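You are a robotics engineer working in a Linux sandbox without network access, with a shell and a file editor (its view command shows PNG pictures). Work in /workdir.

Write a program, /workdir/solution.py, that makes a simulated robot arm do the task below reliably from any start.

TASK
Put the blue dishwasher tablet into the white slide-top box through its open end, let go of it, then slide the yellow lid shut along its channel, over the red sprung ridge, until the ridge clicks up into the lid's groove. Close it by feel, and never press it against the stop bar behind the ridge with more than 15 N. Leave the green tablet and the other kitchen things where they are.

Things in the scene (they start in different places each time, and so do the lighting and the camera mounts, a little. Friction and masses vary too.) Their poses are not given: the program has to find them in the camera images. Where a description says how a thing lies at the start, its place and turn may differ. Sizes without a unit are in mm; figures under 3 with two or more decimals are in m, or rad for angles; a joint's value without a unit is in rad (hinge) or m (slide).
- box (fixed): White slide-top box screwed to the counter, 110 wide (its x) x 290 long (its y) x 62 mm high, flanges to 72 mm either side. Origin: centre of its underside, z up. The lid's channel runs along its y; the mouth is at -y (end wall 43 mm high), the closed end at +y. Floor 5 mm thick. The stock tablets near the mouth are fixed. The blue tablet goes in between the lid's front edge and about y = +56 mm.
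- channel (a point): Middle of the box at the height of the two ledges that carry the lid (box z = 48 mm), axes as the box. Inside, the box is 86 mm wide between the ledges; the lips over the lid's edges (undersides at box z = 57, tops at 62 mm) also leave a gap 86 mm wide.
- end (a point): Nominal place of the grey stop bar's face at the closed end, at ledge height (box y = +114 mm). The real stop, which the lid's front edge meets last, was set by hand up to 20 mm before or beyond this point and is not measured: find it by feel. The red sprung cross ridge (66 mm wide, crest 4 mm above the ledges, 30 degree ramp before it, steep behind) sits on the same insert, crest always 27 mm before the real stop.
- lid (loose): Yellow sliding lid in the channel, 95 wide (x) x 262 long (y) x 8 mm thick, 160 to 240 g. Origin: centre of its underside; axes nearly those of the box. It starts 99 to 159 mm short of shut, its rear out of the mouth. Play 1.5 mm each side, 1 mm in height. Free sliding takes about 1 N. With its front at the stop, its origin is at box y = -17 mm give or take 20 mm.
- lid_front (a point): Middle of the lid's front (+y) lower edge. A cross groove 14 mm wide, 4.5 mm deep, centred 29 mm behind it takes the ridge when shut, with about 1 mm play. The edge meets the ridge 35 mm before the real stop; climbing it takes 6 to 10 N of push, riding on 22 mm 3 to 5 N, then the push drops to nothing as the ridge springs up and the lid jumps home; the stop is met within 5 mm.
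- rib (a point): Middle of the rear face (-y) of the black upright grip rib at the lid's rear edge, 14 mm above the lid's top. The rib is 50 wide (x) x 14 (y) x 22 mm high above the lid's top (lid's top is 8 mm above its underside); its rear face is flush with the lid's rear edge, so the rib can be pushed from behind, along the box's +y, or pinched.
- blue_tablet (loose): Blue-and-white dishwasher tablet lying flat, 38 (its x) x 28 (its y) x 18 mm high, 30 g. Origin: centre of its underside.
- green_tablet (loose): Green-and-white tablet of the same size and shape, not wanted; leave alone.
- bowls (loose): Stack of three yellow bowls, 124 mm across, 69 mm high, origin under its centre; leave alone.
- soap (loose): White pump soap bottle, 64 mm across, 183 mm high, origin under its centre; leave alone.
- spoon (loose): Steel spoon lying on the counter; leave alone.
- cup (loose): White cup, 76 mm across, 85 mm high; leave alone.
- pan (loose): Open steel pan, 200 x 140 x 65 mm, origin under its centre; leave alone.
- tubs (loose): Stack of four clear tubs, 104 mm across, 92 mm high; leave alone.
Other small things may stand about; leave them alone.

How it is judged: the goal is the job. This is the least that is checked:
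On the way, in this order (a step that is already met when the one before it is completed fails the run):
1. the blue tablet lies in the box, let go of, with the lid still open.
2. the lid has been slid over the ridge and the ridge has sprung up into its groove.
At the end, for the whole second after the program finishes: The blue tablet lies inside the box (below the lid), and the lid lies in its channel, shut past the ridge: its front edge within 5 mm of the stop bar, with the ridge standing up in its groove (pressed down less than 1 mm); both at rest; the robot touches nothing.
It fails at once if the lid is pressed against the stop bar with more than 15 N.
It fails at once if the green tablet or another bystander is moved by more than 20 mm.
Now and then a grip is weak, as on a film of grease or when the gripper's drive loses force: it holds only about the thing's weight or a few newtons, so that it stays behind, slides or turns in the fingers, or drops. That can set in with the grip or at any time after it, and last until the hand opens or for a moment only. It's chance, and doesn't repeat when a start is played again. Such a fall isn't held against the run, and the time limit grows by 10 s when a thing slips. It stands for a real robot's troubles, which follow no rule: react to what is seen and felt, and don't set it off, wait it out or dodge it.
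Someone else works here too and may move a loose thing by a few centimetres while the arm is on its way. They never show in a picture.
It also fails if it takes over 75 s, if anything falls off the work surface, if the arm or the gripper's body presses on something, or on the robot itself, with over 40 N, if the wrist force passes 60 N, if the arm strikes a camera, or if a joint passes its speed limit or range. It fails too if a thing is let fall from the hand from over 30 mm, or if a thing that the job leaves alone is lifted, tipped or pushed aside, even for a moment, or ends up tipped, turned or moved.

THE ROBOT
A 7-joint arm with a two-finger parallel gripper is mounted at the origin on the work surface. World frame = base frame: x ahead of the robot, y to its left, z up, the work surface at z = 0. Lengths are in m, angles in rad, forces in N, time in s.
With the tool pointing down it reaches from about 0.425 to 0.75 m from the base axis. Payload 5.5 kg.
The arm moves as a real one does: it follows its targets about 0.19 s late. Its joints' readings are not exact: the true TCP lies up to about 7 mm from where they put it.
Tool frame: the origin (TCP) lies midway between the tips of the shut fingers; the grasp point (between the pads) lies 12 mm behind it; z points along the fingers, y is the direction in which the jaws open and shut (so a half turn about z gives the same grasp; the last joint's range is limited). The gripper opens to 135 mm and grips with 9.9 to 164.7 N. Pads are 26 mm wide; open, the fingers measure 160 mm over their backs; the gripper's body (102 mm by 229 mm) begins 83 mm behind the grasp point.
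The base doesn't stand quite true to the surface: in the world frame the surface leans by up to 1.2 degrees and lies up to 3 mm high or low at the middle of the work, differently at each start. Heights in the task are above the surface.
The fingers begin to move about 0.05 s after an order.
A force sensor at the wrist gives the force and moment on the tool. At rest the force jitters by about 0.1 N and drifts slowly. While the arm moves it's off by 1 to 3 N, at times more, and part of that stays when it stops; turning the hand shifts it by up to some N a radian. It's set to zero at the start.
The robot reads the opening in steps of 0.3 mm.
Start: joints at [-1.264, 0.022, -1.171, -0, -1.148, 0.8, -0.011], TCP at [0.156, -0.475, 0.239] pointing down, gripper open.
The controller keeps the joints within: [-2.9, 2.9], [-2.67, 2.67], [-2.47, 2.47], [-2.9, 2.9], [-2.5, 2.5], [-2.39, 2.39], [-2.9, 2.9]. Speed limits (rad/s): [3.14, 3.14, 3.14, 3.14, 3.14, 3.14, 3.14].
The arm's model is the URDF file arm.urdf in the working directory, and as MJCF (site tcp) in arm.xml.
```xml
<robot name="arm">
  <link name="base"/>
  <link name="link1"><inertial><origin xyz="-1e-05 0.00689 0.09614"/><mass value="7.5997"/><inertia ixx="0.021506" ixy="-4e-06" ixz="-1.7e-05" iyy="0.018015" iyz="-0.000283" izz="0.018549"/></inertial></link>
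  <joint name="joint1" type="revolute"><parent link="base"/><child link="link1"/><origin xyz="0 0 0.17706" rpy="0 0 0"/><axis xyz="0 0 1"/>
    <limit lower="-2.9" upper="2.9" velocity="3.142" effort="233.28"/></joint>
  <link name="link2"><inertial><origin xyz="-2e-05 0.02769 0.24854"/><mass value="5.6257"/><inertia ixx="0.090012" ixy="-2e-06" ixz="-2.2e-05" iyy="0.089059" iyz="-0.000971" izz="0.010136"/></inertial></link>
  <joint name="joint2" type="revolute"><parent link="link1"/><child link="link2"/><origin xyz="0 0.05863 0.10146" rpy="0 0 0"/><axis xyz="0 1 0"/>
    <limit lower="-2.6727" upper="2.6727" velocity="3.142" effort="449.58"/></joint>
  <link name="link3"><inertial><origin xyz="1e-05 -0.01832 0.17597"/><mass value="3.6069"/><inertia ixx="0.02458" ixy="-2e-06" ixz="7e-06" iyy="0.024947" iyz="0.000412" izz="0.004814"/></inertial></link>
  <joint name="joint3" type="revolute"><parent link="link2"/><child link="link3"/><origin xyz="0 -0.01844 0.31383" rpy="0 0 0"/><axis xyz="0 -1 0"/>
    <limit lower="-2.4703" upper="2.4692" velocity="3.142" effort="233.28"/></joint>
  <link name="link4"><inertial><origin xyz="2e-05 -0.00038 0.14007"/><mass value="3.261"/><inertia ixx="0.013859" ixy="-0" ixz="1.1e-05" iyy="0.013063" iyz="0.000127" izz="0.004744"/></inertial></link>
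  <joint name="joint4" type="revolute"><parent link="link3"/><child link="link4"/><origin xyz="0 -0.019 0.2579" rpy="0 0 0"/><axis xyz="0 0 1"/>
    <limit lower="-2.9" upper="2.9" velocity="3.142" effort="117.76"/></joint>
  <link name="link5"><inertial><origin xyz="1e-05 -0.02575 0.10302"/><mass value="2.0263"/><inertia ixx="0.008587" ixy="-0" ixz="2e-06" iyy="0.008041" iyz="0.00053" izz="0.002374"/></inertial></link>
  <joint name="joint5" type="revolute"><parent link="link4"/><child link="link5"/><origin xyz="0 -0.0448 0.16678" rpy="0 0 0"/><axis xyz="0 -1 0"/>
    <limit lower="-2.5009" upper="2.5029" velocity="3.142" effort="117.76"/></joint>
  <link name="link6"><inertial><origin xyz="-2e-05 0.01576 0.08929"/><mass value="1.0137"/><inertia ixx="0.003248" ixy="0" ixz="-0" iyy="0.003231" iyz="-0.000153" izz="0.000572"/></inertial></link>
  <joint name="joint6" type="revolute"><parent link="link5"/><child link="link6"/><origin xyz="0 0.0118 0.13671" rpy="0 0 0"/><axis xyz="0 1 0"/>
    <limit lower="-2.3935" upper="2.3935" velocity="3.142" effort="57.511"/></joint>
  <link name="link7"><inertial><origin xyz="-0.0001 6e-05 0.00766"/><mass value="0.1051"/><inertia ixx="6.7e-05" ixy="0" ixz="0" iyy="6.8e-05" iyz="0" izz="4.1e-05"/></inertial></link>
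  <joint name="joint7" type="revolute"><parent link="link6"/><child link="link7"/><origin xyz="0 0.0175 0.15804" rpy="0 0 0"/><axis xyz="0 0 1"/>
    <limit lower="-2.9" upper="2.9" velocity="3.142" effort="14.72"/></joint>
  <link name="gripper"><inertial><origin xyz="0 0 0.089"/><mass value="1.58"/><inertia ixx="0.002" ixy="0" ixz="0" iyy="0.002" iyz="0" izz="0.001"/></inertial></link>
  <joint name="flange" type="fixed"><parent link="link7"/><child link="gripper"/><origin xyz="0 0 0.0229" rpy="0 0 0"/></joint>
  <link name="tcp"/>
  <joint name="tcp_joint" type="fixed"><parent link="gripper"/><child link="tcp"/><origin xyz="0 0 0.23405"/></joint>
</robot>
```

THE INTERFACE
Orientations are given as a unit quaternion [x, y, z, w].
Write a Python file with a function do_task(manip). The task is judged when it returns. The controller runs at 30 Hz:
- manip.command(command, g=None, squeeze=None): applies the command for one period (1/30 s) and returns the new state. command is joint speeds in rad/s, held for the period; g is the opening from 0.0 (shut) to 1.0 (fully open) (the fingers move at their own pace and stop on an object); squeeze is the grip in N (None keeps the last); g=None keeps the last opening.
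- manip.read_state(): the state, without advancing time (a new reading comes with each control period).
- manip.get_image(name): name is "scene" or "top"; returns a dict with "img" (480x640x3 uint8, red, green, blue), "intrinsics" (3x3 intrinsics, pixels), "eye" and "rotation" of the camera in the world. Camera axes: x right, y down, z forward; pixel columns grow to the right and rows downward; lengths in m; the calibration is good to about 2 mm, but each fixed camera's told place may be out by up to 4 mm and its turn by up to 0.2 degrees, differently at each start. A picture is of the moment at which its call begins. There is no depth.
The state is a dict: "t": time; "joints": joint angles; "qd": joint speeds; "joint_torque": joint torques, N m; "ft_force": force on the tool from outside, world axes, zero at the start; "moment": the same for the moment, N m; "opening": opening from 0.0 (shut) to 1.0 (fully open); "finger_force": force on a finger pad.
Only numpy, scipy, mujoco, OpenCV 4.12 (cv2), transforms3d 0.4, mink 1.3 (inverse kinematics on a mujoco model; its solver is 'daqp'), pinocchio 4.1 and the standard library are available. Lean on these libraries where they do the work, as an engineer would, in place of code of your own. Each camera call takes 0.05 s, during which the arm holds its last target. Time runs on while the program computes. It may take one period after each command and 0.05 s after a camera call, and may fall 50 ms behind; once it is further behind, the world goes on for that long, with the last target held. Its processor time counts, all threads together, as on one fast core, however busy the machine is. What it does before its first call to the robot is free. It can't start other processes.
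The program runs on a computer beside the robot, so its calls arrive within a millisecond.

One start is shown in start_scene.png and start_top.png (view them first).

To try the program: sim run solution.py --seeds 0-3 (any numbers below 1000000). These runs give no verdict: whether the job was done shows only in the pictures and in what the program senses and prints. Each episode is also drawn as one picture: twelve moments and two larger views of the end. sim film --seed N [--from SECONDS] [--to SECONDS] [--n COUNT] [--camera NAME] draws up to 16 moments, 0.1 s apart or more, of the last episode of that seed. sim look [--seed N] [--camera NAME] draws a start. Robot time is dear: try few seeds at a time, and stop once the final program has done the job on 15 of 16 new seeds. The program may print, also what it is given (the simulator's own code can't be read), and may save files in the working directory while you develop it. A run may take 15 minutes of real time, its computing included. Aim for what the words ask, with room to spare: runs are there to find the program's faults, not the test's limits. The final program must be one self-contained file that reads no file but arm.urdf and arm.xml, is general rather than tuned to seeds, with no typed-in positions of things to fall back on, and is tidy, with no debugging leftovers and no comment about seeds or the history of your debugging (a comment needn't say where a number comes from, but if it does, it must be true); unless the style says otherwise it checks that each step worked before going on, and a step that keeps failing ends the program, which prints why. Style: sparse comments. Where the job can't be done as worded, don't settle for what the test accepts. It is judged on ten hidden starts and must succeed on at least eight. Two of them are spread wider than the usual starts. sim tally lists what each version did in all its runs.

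View /workdir/start_scene.png

View /workdir/start_top.png

```bash
cd /workdir; ls -la; cat arm.xml; sim --help; nproc
```

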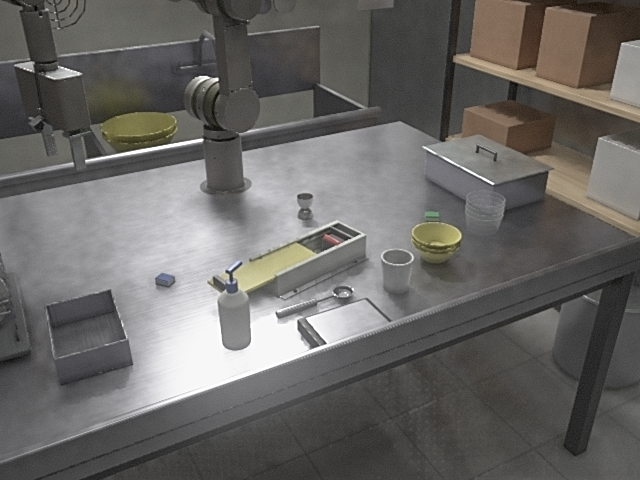

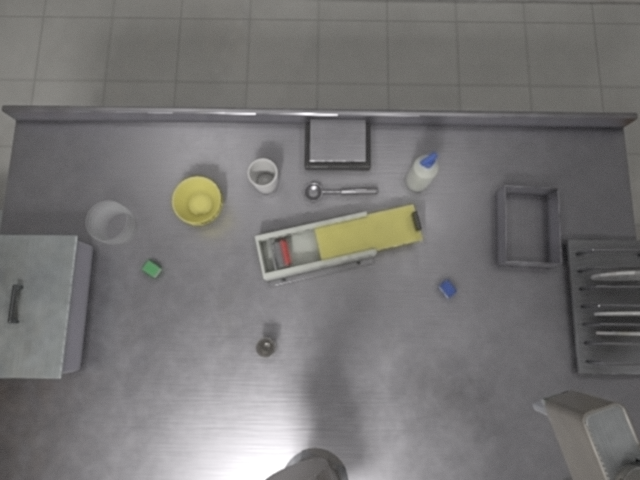

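```text
total 780
drwxr-xr-x  3 agent agent   4096 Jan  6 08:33 .
drwxr-xr-x 23 root  root    4096 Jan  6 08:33 ..
-rw-r--r--  1 agent agent   3487 Jan  1  1970 arm.urdf
-rw-r--r--  1 agent agent   2418 Jan  1  1970 arm.xml
drwxr-xr-x  2 agent agent   4096 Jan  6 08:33 pics
-rw-r--r--  1 agent agent 430846 Jan  1  1970 start_scene.png
-rw-r--r--  1 agent agent 341249 Jan  1  1970 start_top.png
<mujoco model="arm">
  <compiler angle="radian" eulerseq="XYZ"/>
  <worldbody>
    <body name="link1" pos="0 0 0.17706" euler="0 0 0">
      <joint name="joint1" axis="0 0 1" range="-2.9 2.9" armature="1.71"/>
      <inertial pos="-1e-05 0.00689 0.09614" mass="7.5997" fullinertia="0.021506 0.018015 0.018549 -4e-06 -1.7e-05 -0.000283"/>
      <body name="link2" pos="0 0.05863 0.10146" euler="0 0 0">
        <joint name="joint2" axis="0 1 0" range="-2.6727 2.6727" armature="3.37"/>
        <inertial pos="-2e-05 0.02769 0.24854" mass="5.6257" fullinertia="0.090012 0.089059 0.010136 -2e-06 -2.2e-05 -0.000971"/>
        <body name="link3" pos="0 -0.01844 0.31383" euler="0 0 0">
          <joint name="joint3" axis="0 -1 0" range="-2.4703 2.4692" armature="1.45"/>
          <inertial pos="1e-05 -0.01832 0.17597" mass="3.6069" fullinertia="0.02458 0.024947 0.004814 -2e-06 7e-06 0.000412"/>
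          <body name="link4" pos="0 -0.019 0.2579" euler="0 0 0">
            <joint name="joint4" axis="0 0 1" range="-2.9 2.9" armature="2.5"/>
            <inertial pos="2e-05 -0.00038 0.14007" mass="3.261" fullinertia="0.013859 0.013063 0.004744 -0 1.1e-05 0.000127"/>
            <body name="link5" pos="0 -0.0448 0.16678" euler="0 0 0">
              <joint name="joint5" axis="0 -1 0" range="-2.5009 2.5029" armature="1.46"/>
              <inertial pos="1e-05 -0.02575 0.10302" mass="2.0263" fullinertia="0.008587 0.008041 0.002374 -0 2e-06 0.00053"/>
              <body name="link6" pos="0 0.0118 0.13671" euler="0 0 0">
                <joint name="joint6" axis="0 1 0" range="-2.3935 2.3935" armature="0.541"/>
                <inertial pos="-2e-05 0.01576 0.08929" mass="1.0137" fullinertia="0.003248 0.003231 0.000572 0 -0 -0.000153"/>
                <body name="link7" pos="0 0.0175 0.15804" euler="0 0 0">
                  <joint name="joint7" axis="0 0 1" range="-2.9 2.9" armature="0.133"/>
                  <inertial pos="-0.0001 6e-05 0.00766" mass="0.1051" fullinertia="6.7e-05 6.8e-05 4.1e-05 0 0 0"/>
                  <body name="gripper" pos="0 0 0.0229" euler="0 0 0">
                    <inertial pos="0 0 0.089" mass="1.58" diaginertia="0.002 0.002 0.001"/>
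                    <site name="tcp" pos="0 0 0.23405"/>
                  </body>
                </body>
              </body>
            </body>
          </body>
        </body>
      </body>
    </body>
  </worldbody>
</mujoco>usage: sim [-h] {run,look,film,tally} ...

positional arguments:
  {run,look,film,tally}

options:
  -h, --help            show this help message and exit
4
```

```bash
cd /workdir; for c in run look film tally; do sim $c --help; done; ls pics; python -c "import sys;print(sys.version)"; pip list 2>/dev/null
```

```bash
cd /workdir; python -c "
import cv2
a=cv2.imread('start_top.png');b=cv2.imread('start_scene.png')
print(a.shape)
cv2.imwrite('/tmp/a.png',cv2.resize(a[180:320,240:480],None,fx=5,fy=5,interpolation=cv2.INTER_CUBIC))
cv2.imwrite('/tmp/b.png',cv2.resize(b[190:330,140:380],None,fx=5,fy=5,interpolation=cv2.INTER_CUBIC))
"
```

View /tmp/a.png

View /tmp/b.png

```text
usage: sim run [-h] [--seeds SEEDS] [--film] program

positional arguments:
  program

options:
  -h, --help     show this help message and exit
  --seeds SEEDS
  --film
usage: sim look [-h] [--seed SEED] [--camera CAMERA]

options:
  -h, --help       show this help message and exit
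  --seed SEED
  --camera CAMERA
usage: sim film [-h] [--seed SEED] [--from START] [--to STOP] [--n N]
                [--camera CAMERA]

options:
  -h, --help       show this help message and exit
  --seed SEED
  --from START
  --to STOP
  --n N
  --camera CAMERA
usage: sim tally [-h] [program]

positional arguments:
  program

options:
  -h, --help  show this help message and exit
3.13.15 (main, Aug  5 2026, 12:25:43) [GCC 15.3.0]
```

```text
(480, 640, 3)
```

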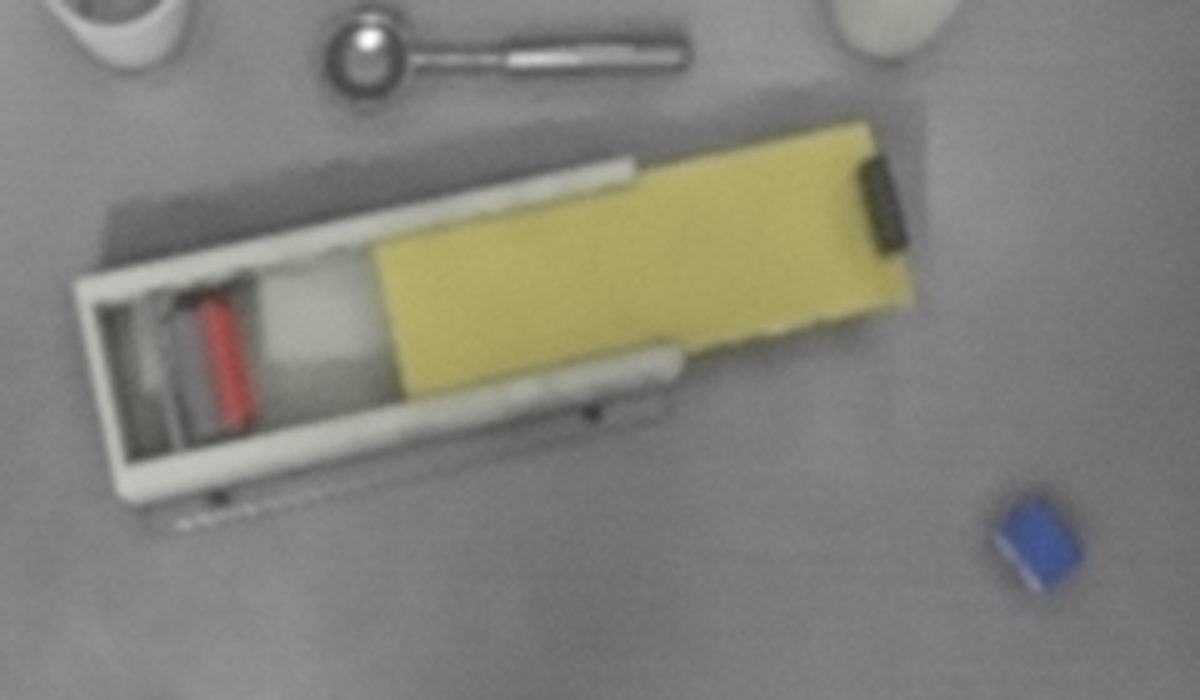

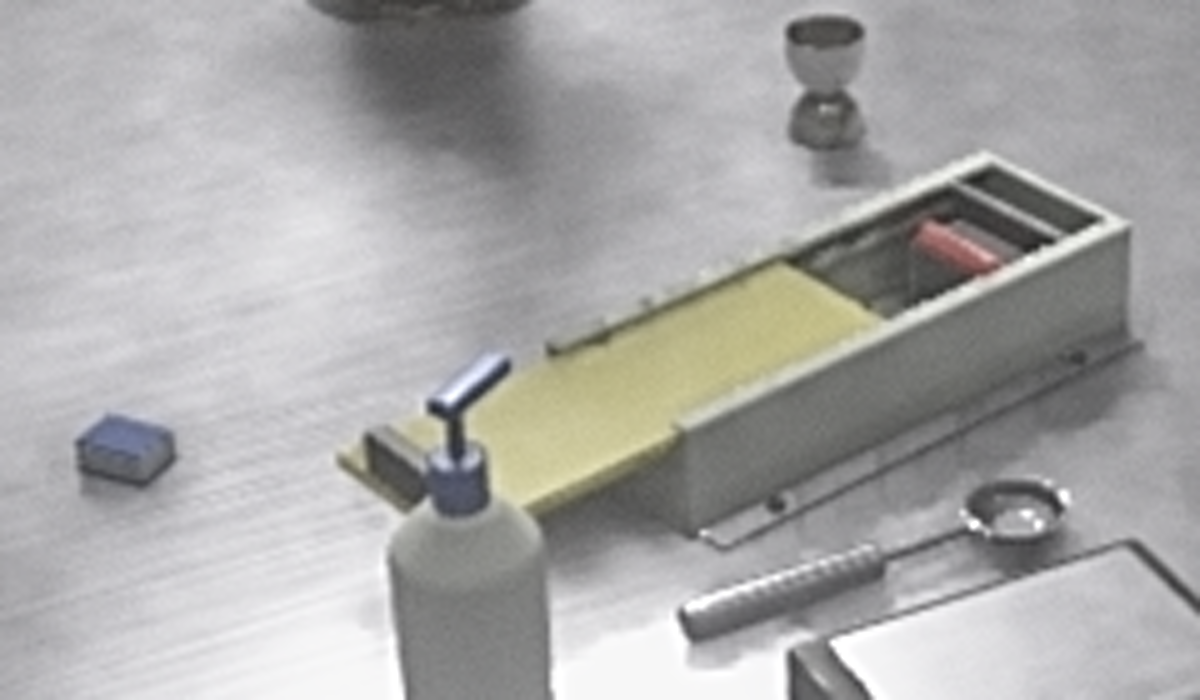

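```bash
cd /workdir; sim look --seed 1; sim look --seed 2 --camera top; ls -la pics
```

```bash
cd /workdir; mkdir -p data; cat > grab.py <<'E'
import numpy as np, pickle, time, os
def do_task(manip):
    s=manip.read_state()
    d={n:[manip.get_image(n) for _ in range(3)] for n in ("top","scene")}
    for n in d:
        print(n,{k:np.round(v,4).tolist() for k,v in d[n][0].items() if k!='img'})
    print(s)
    d['s']=s
    k=len(os.listdir('data'))
    pickle.dump(d,open('data/g_%d_%d.pkl'%(time.time()*1000,os.getpid()),'wb'))
E
time sim run grab.py --seeds 0-1; ls data pics
```

```text
picture: /workdir/pics/look_1.png
picture: /workdir/pics/look_2.png
total 776
drwxr-xr-x 2 agent agent   4096 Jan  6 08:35 .
drwxr-xr-x 3 agent agent   4096 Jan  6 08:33 ..
-rw-r--r-- 1 agent agent 435716 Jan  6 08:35 look_1.png
-rw-r--r-- 1 agent agent 345342 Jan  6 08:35 look_2.png
```

```text
seed 0: ran (1.6 s)
  peaks (forces smoothed over 0.04 s; joint_speed as a share of its limit): {'wrist_N': 0.03, 'joint_speed': 0.0}
  printed:
    top {'intrinsics': [[455.0815, 0.0, 322.0395], [0.0, 455.0815, 240.8803], [0.0, 0.0, 1.0]], 'eye': [0.3611, -0.0162, 1.1909], 'rotation': [-0.6942, 0.7124, -0.0685, 0.076]}
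    scene {'intrinsics': [[632.199, 0.0, 313.7951], [0.0, 632.199, 236.7453], [0.0, 0.0, 1.0]], 'eye': [1.7917, -0.6263, 0.8649], 'rotation': [0.7388, 0.4539, -0.2543, -0.4284]}
    {'t': 0.0, 'joints': array([-1.26440057e+00,  2.29752705e-02, -1.17156886e+00,  7.29527490e-05,
           -1.14815603e+00,  8.00198837e-01, -1.13945108e-02]), 'qd': array([-0.00142075, -0.00059268, -0.00133868, -0.00026676,  0.0008925 ,
            0.00251686,  0.00045225]), 'joint_torque': array([-1.79473403e-01, -3.99826047e+01,  3.96664985e+01, -1.66372023e+00,
            5.90636804e+00, -8.74802598e-02,  4.11222634e-03]), 'ft_force': array([0., 0., 0.]), 'moment': array([-0.00193676, -0.00125277, -0.0029132 ]), 'finger_force': 0.0, 'opening': 0.9999260136134951}
seed 1: ran (1.6 s)
  peaks (forces smoothed over 0.04 s; joint_speed as a share of its limit): {'wrist_N': 0.04, 'joint_speed': 0.0}
  printed:
    top {'intrinsics': [[455.0815, 0.0, 322.0395], [0.0, 455.0815, 240.8803], [0.0, 0.0, 1.0]], 'eye': [0.3657, 0.0082, 1.2147], 'rotation': [-0.689, 0.7181, -0.0685, 0.0702]}
    scene {'intrinsics': [[632.199, 0.0, 313.7951], [0.0, 632.199, 236.7453], [0.0, 0.0, 1.0]], 'eye': [1.8069, -0.6377, 0.8136], 'rotation': [0.7376, 0.441, -0.2629, -0.4385]}
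    {'t': 0.0, 'joints': array([-1.26440804e+00,  2.29795817e-02, -1.17157464e+00,  6.12595925e-05,
           -1.14815107e+00,  8.00205176e-01, -1.14011341e-02]), 'qd': array([-1.28859399e-03, -6.30838673e-05,  1.76556202e-03,  1.21553467e-03,
            1.30064476e-03,  1.83532060e-03,  4.12230512e-04]), 'joint_torque': array([ 6.54235822e-01, -5.25590994e+01,  3.96993728e+01, -1.89614629e+00,
            5.82231606e+00, -4.82220623e-02,  3.61964729e-03]), 'ft_force': array([0., 0., 0.]), 'moment': array([ 0.00287477, -0.00657735,  0.00194598]), 'finger_force': 0.0, 'opening': 0.9999260136134951}
2 run
data:
g_1799224503905_1095.pkl
g_1799224504516_1094.pkl

pics:
look_1.png
look_2.png

real	0m2.738s
user	0m0.016s
sys	0m0.008s
```

```bash
cd /workdir; for s in $(seq 0 23); do sim look --seed $s --camera top >/dev/null; cp pics/look_$s.png /tmp/top_$s.png; sim look --seed $s --camera scene >/dev/null; cp pics/look_$s.png /tmp/scene_$s.png; done; python -c "
import cv2,numpy as np
for n in ('top','scene'):
  for k in (0,1):
    ims=[cv2.imread(f'/tmp/{n}_{s}.png') for s in range(k*12,k*12+12)]
    print(ims[0].shape)
    cv2.imwrite(f'/tmp/m_{n}{k}.png',np.vstack([np.hstack([i[60:420] for i in ims[r*3:r*3+3]]) for r in range(4)]))
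"
```

View /tmp/m_top0.png

View /tmp/m_top1.png

View /tmp/m_scene0.png

```text
cp: cannot stat 'pics/look_0.png': No such file or directory
cp: cannot stat 'pics/look_0.png': No such file or directory
[ WARN:0@0.008] global loadsave.cpp:275 findDecoder imread_('/tmp/top_0.png'): can't open/read file: check file path/integrity
Traceback (most recent call last):
  File "<string>", line 6, in <module>
    print(ims[0].shape)
          ^^^^^^^^^^^^
AttributeError: 'NoneType' object has no attribute 'shape'
```

```text
The path /tmp/m_top0.png does not exist. Please provide a valid path.
```

```text
The path /tmp/m_top1.png does not exist. Please provide a valid path.
```

```text
The path /tmp/m_scene0.png does not exist. Please provide a valid path.
```

```bash
cd /workdir; ls pics; sim look --seed 3 --camera top; sim look --seed 3 --camera top
```

```text
look_1.png
look_10.png
look_11.png
look_12.png
look_13.png
look_14.png
look_15.png
look_16.png
look_17.png
look_18.png
look_19.png
look_2.png
look_20.png
look_21.png
look_22.png
look_23.png
look_24.png
look_25.png
look_26.png
look_27.png
look_28.png
look_29.png
look_3.png
look_30.png
look_31.png
look_32.png
look_33.png
look_34.png
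look_35.png
look_36.png
look_37.png
look_38.png
look_39.png
look_4.png
look_40.png
look_41.png
look_42.png
look_43.png
look_44.png
look_45.png
look_46.png
look_47.png
look_48.png
look_49.png
look_5.png
look_50.png
look_6.png
look_7.png
look_8.png
look_9.png
picture: /workdir/pics/look_51.png
picture: /workdir/pics/look_52.png
```

```bash
cd /workdir; for s in $(seq 0 23); do cp pics/look_$((3+2*s)).png /tmp/top_$s.png; cp pics/look_$((4+2*s)).png /tmp/scene_$s.png; done; python -c "
import cv2,numpy as np
for n in ('top','scene'):
  for k in (0,1):
    ims=[cv2.imread(f'/tmp/{n}_{s}.png') for s in range(k*12,k*12+12)]
    print(ims[0].shape)
    cv2.imwrite(f'/tmp/m_{n}{k}.png',np.vstack([np.hstack([i[60:420] for i in ims[r*3:r*3+3]]) for r in range(4)]))
"
```

View /tmp/m_top0.png

View /tmp/m_top1.png

View /tmp/m_scene0.png

```text
(480, 640, 3)
(480, 640, 3)
(480, 640, 3)
(480, 640, 3)
```

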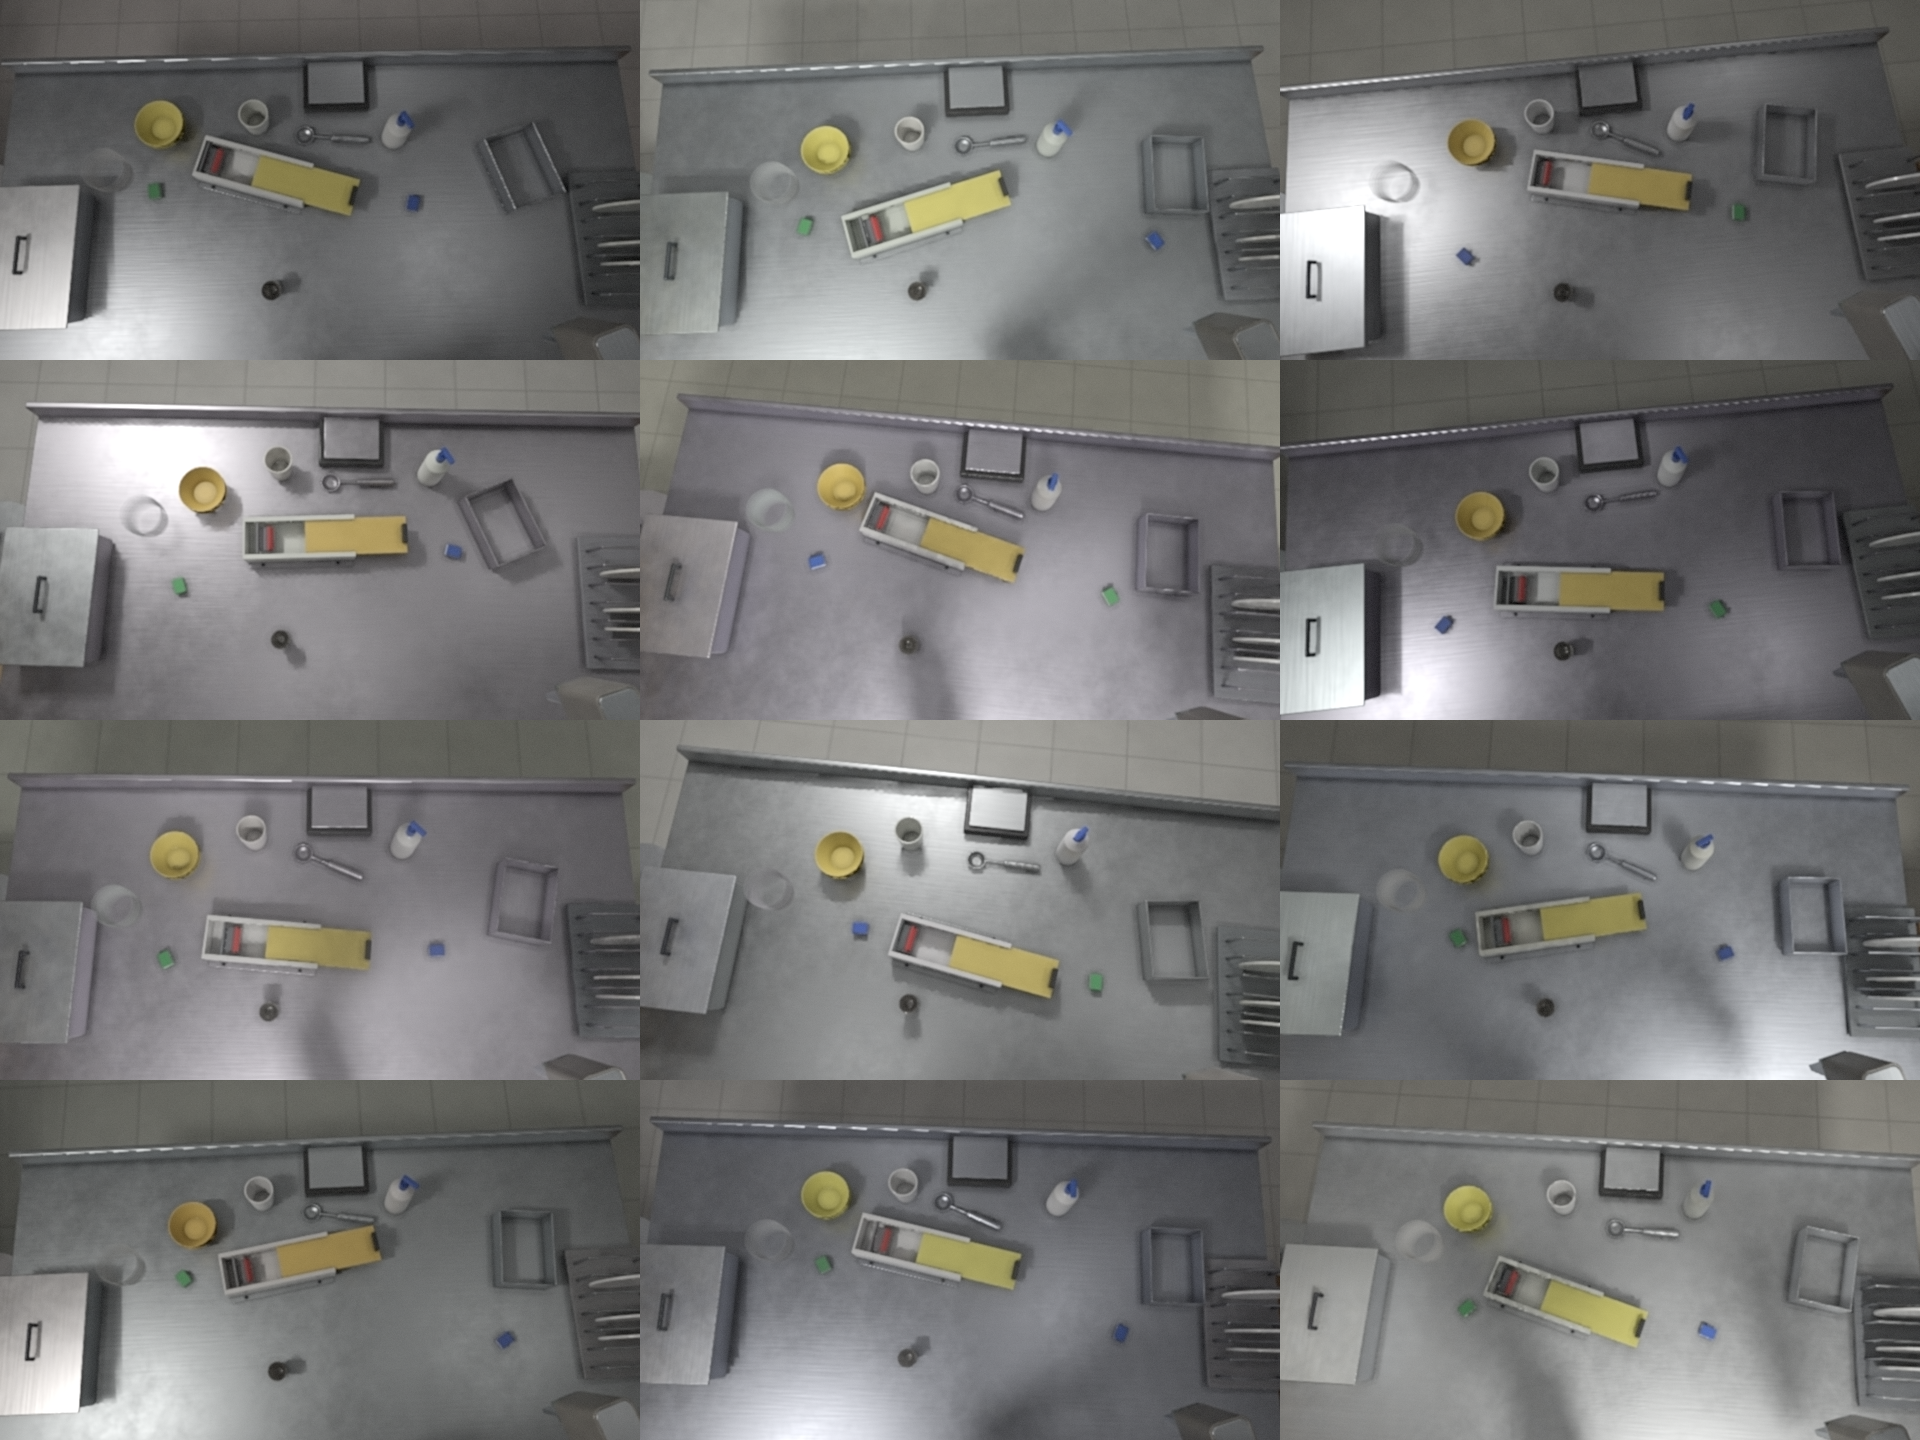

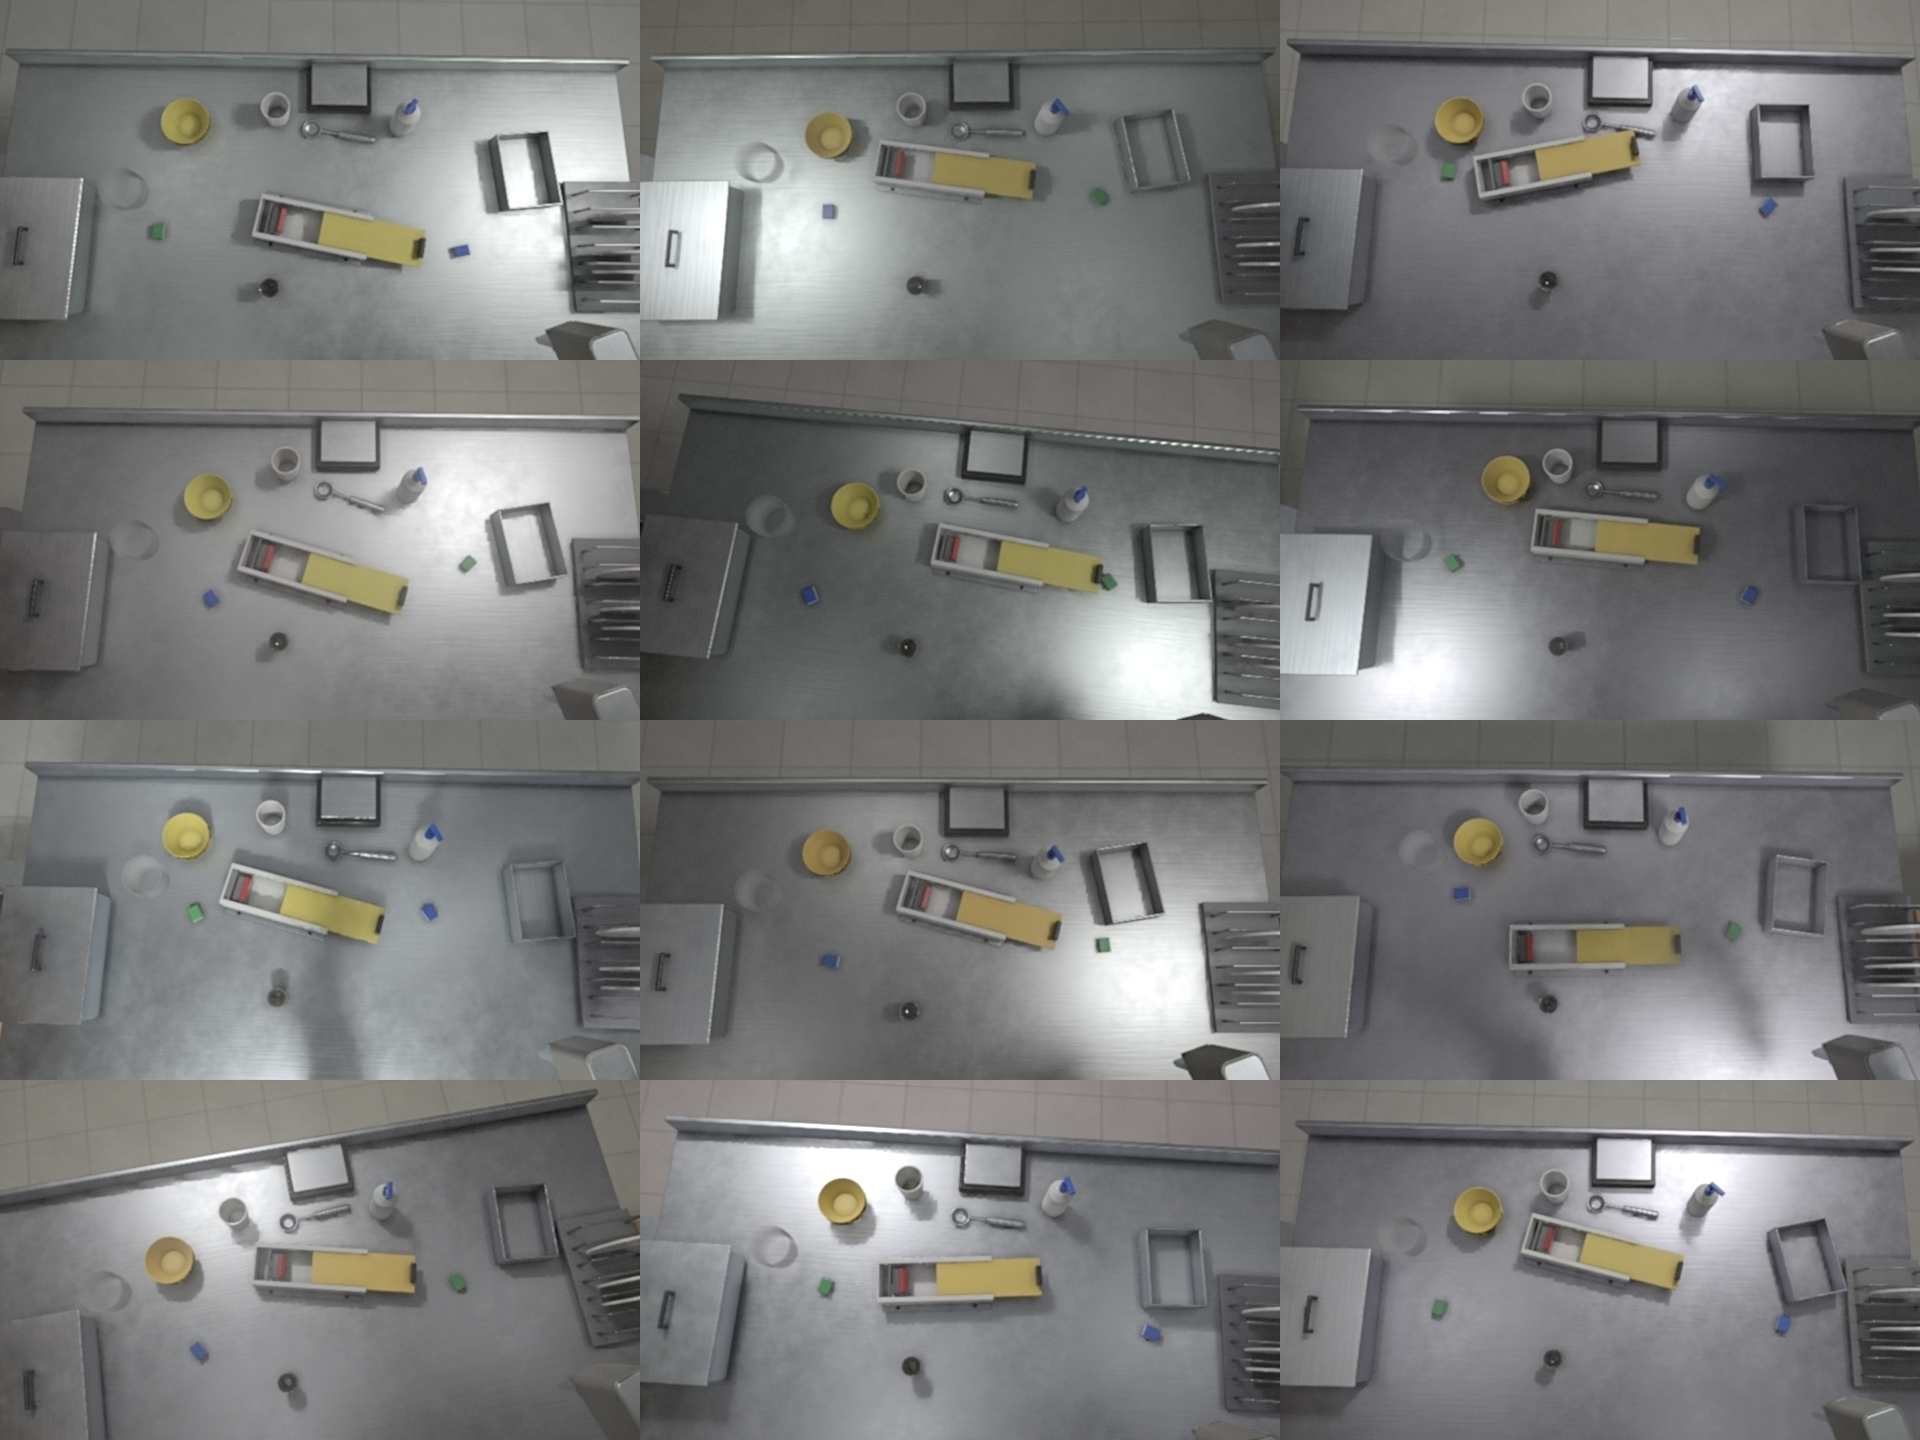

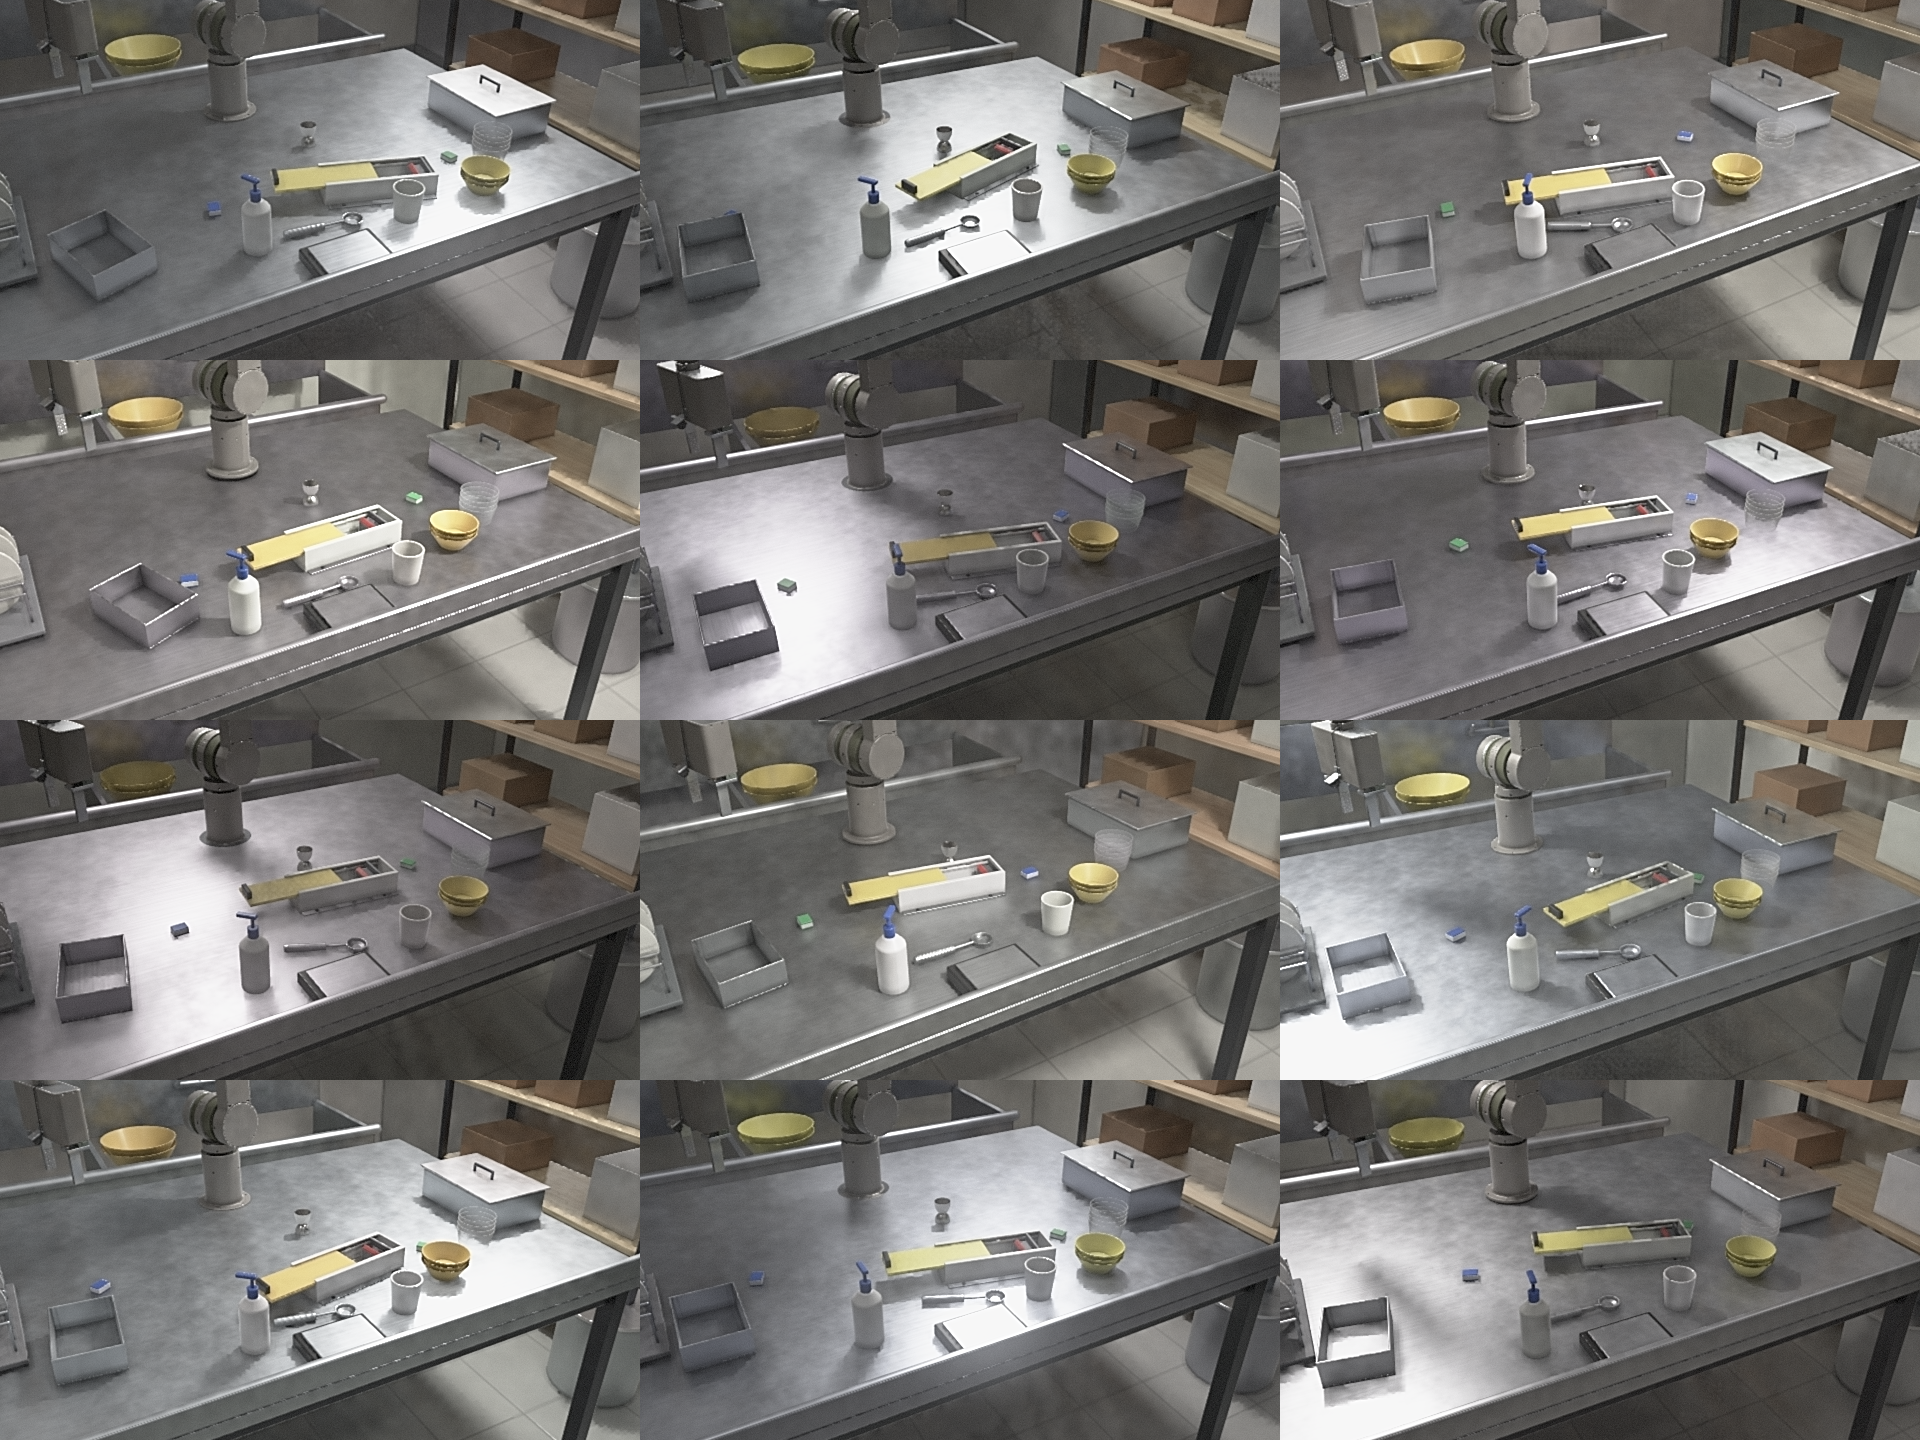

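```bash
cd /workdir; rm data/*; cat > grab.py <<'E'
import numpy as np, pickle, time, os
def do_task(manip):
    d={n:[manip.get_image(n) for _ in range(2)] for n in ("top","scene")}
    pickle.dump(d,open('data/g_%d_%d.pkl'%(time.time()*1000,os.getpid()),'wb'))
E
sim run grab.py --seeds 0-23 | tail -3; python - <<'E'
import pickle,glob,cv2,numpy as np,os
refs=[cv2.imread(f'/tmp/top_{s}.png')[...,::-1].astype(float) for s in range(24)]
for f in glob.glob('data/g_*.pkl'):
    d=pickle.load(open(f,'rb'))
    e=[np.abs(d['top'][0]['img']-r).mean() for r in refs]
    s=int(np.argmin(e)); os.rename(f,f'data/s{s}.pkl')
    print(s,round(min(e),2),(d['top'][0]['img'].astype(float)-d['top'][1]['img']).std().round(2),(d['scene'][0]['img'].astype(float)-d['scene'][1]['img']).std().round(2),d['top'][0]['eye'].round(3),d['scene'][0]['eye'].round(3))
ims=[cv2.resize(cv2.imread(f'/tmp/scene_{s}.png')[40:200,0:140],None,fx=4,fy=4,interpolation=cv2.INTER_CUBIC) for s in (3,8,2)]
cv2.imwrite('/tmp/a.png',np.hstack(ims))
E
```

View /tmp/a.png

```text
seed 23: ran (1.5 s)
  peaks (forces smoothed over 0.04 s; joint_speed as a share of its limit): {'wrist_N': 0.07, 'joint_speed': 0.0}
24 run
8 0.0 2.14 3.2 [0.385 0.019 1.206] [ 1.829 -0.617  0.824]
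12 0.0 1.99 3.33 [0.349 0.025 1.202] [ 1.787 -0.604  0.89 ]
1 0.0 1.89 3.5 [0.366 0.008 1.215] [ 1.807 -0.638  0.814]
3 0.0 1.99 3.13 [3.440e-01 1.000e-03 1.208e+00] [ 1.793 -0.633  0.877]
6 0.0 2.07 3.74 [ 0.4   -0.011  1.208] [ 1.805 -0.627  0.845]
17 0.0 2.31 3.39 [ 0.378 -0.     1.201] [ 1.8   -0.647  0.852]
18 0.0 1.95 3.73 [ 0.344 -0.014  1.213] [ 1.789 -0.617  0.858]
15 0.0 2.02 3.19 [ 0.347 -0.007  1.211] [ 1.791 -0.654  0.835]
19 0.0 2.13 3.31 [ 0.363 -0.014  1.208] [ 1.811 -0.633  0.854]
23 0.0 2.03 3.19 [0.359 0.025 1.224] [ 1.793 -0.605  0.865]
9 0.0 2.21 3.25 [0.37  0.014 1.217] [ 1.811 -0.605  0.831]
7 0.0 1.97 3.21 [ 0.332 -0.021  1.193] [ 1.778 -0.649  0.834]
21 0.0 2.1 3.21 [0.398 0.034 1.203] [ 1.808 -0.628  0.856]
2 0.0 2.27 3.23 [0.351 0.008 1.213] [ 1.808 -0.624  0.852]
0 0.0 2.4 3.45 [ 0.361 -0.016  1.191] [ 1.792 -0.626  0.865]
5 0.0 2.5 3.41 [ 3.550e-01 -1.000e-03  1.202e+00] [ 1.797 -0.645  0.844]
11 0.0 1.9 3.52 [0.343 0.007 1.216] [ 1.78  -0.595  0.867]
13 0.0 2.12 3.4 [ 0.393 -0.003  1.218] [ 1.826 -0.622  0.843]
10 0.0 2.23 3.4 [ 0.398 -0.01   1.225] [ 1.806 -0.62   0.835]
16 0.0 2.35 3.15 [ 0.361 -0.005  1.216] [ 1.818 -0.615  0.849]
20 0.0 2.16 3.39 [0.362 0.04  1.213] [ 1.794 -0.621  0.895]
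4 0.0 1.91 3.75 [ 0.361 -0.002  1.221] [ 1.818 -0.599  0.847]
22 0.0 1.96 3.15 [0.36  0.003 1.187] [ 1.812 -0.598  0.857]
14 0.0 2.17 3.04 [0.365 0.014 1.205] [ 1.803 -0.622  0.866]
```

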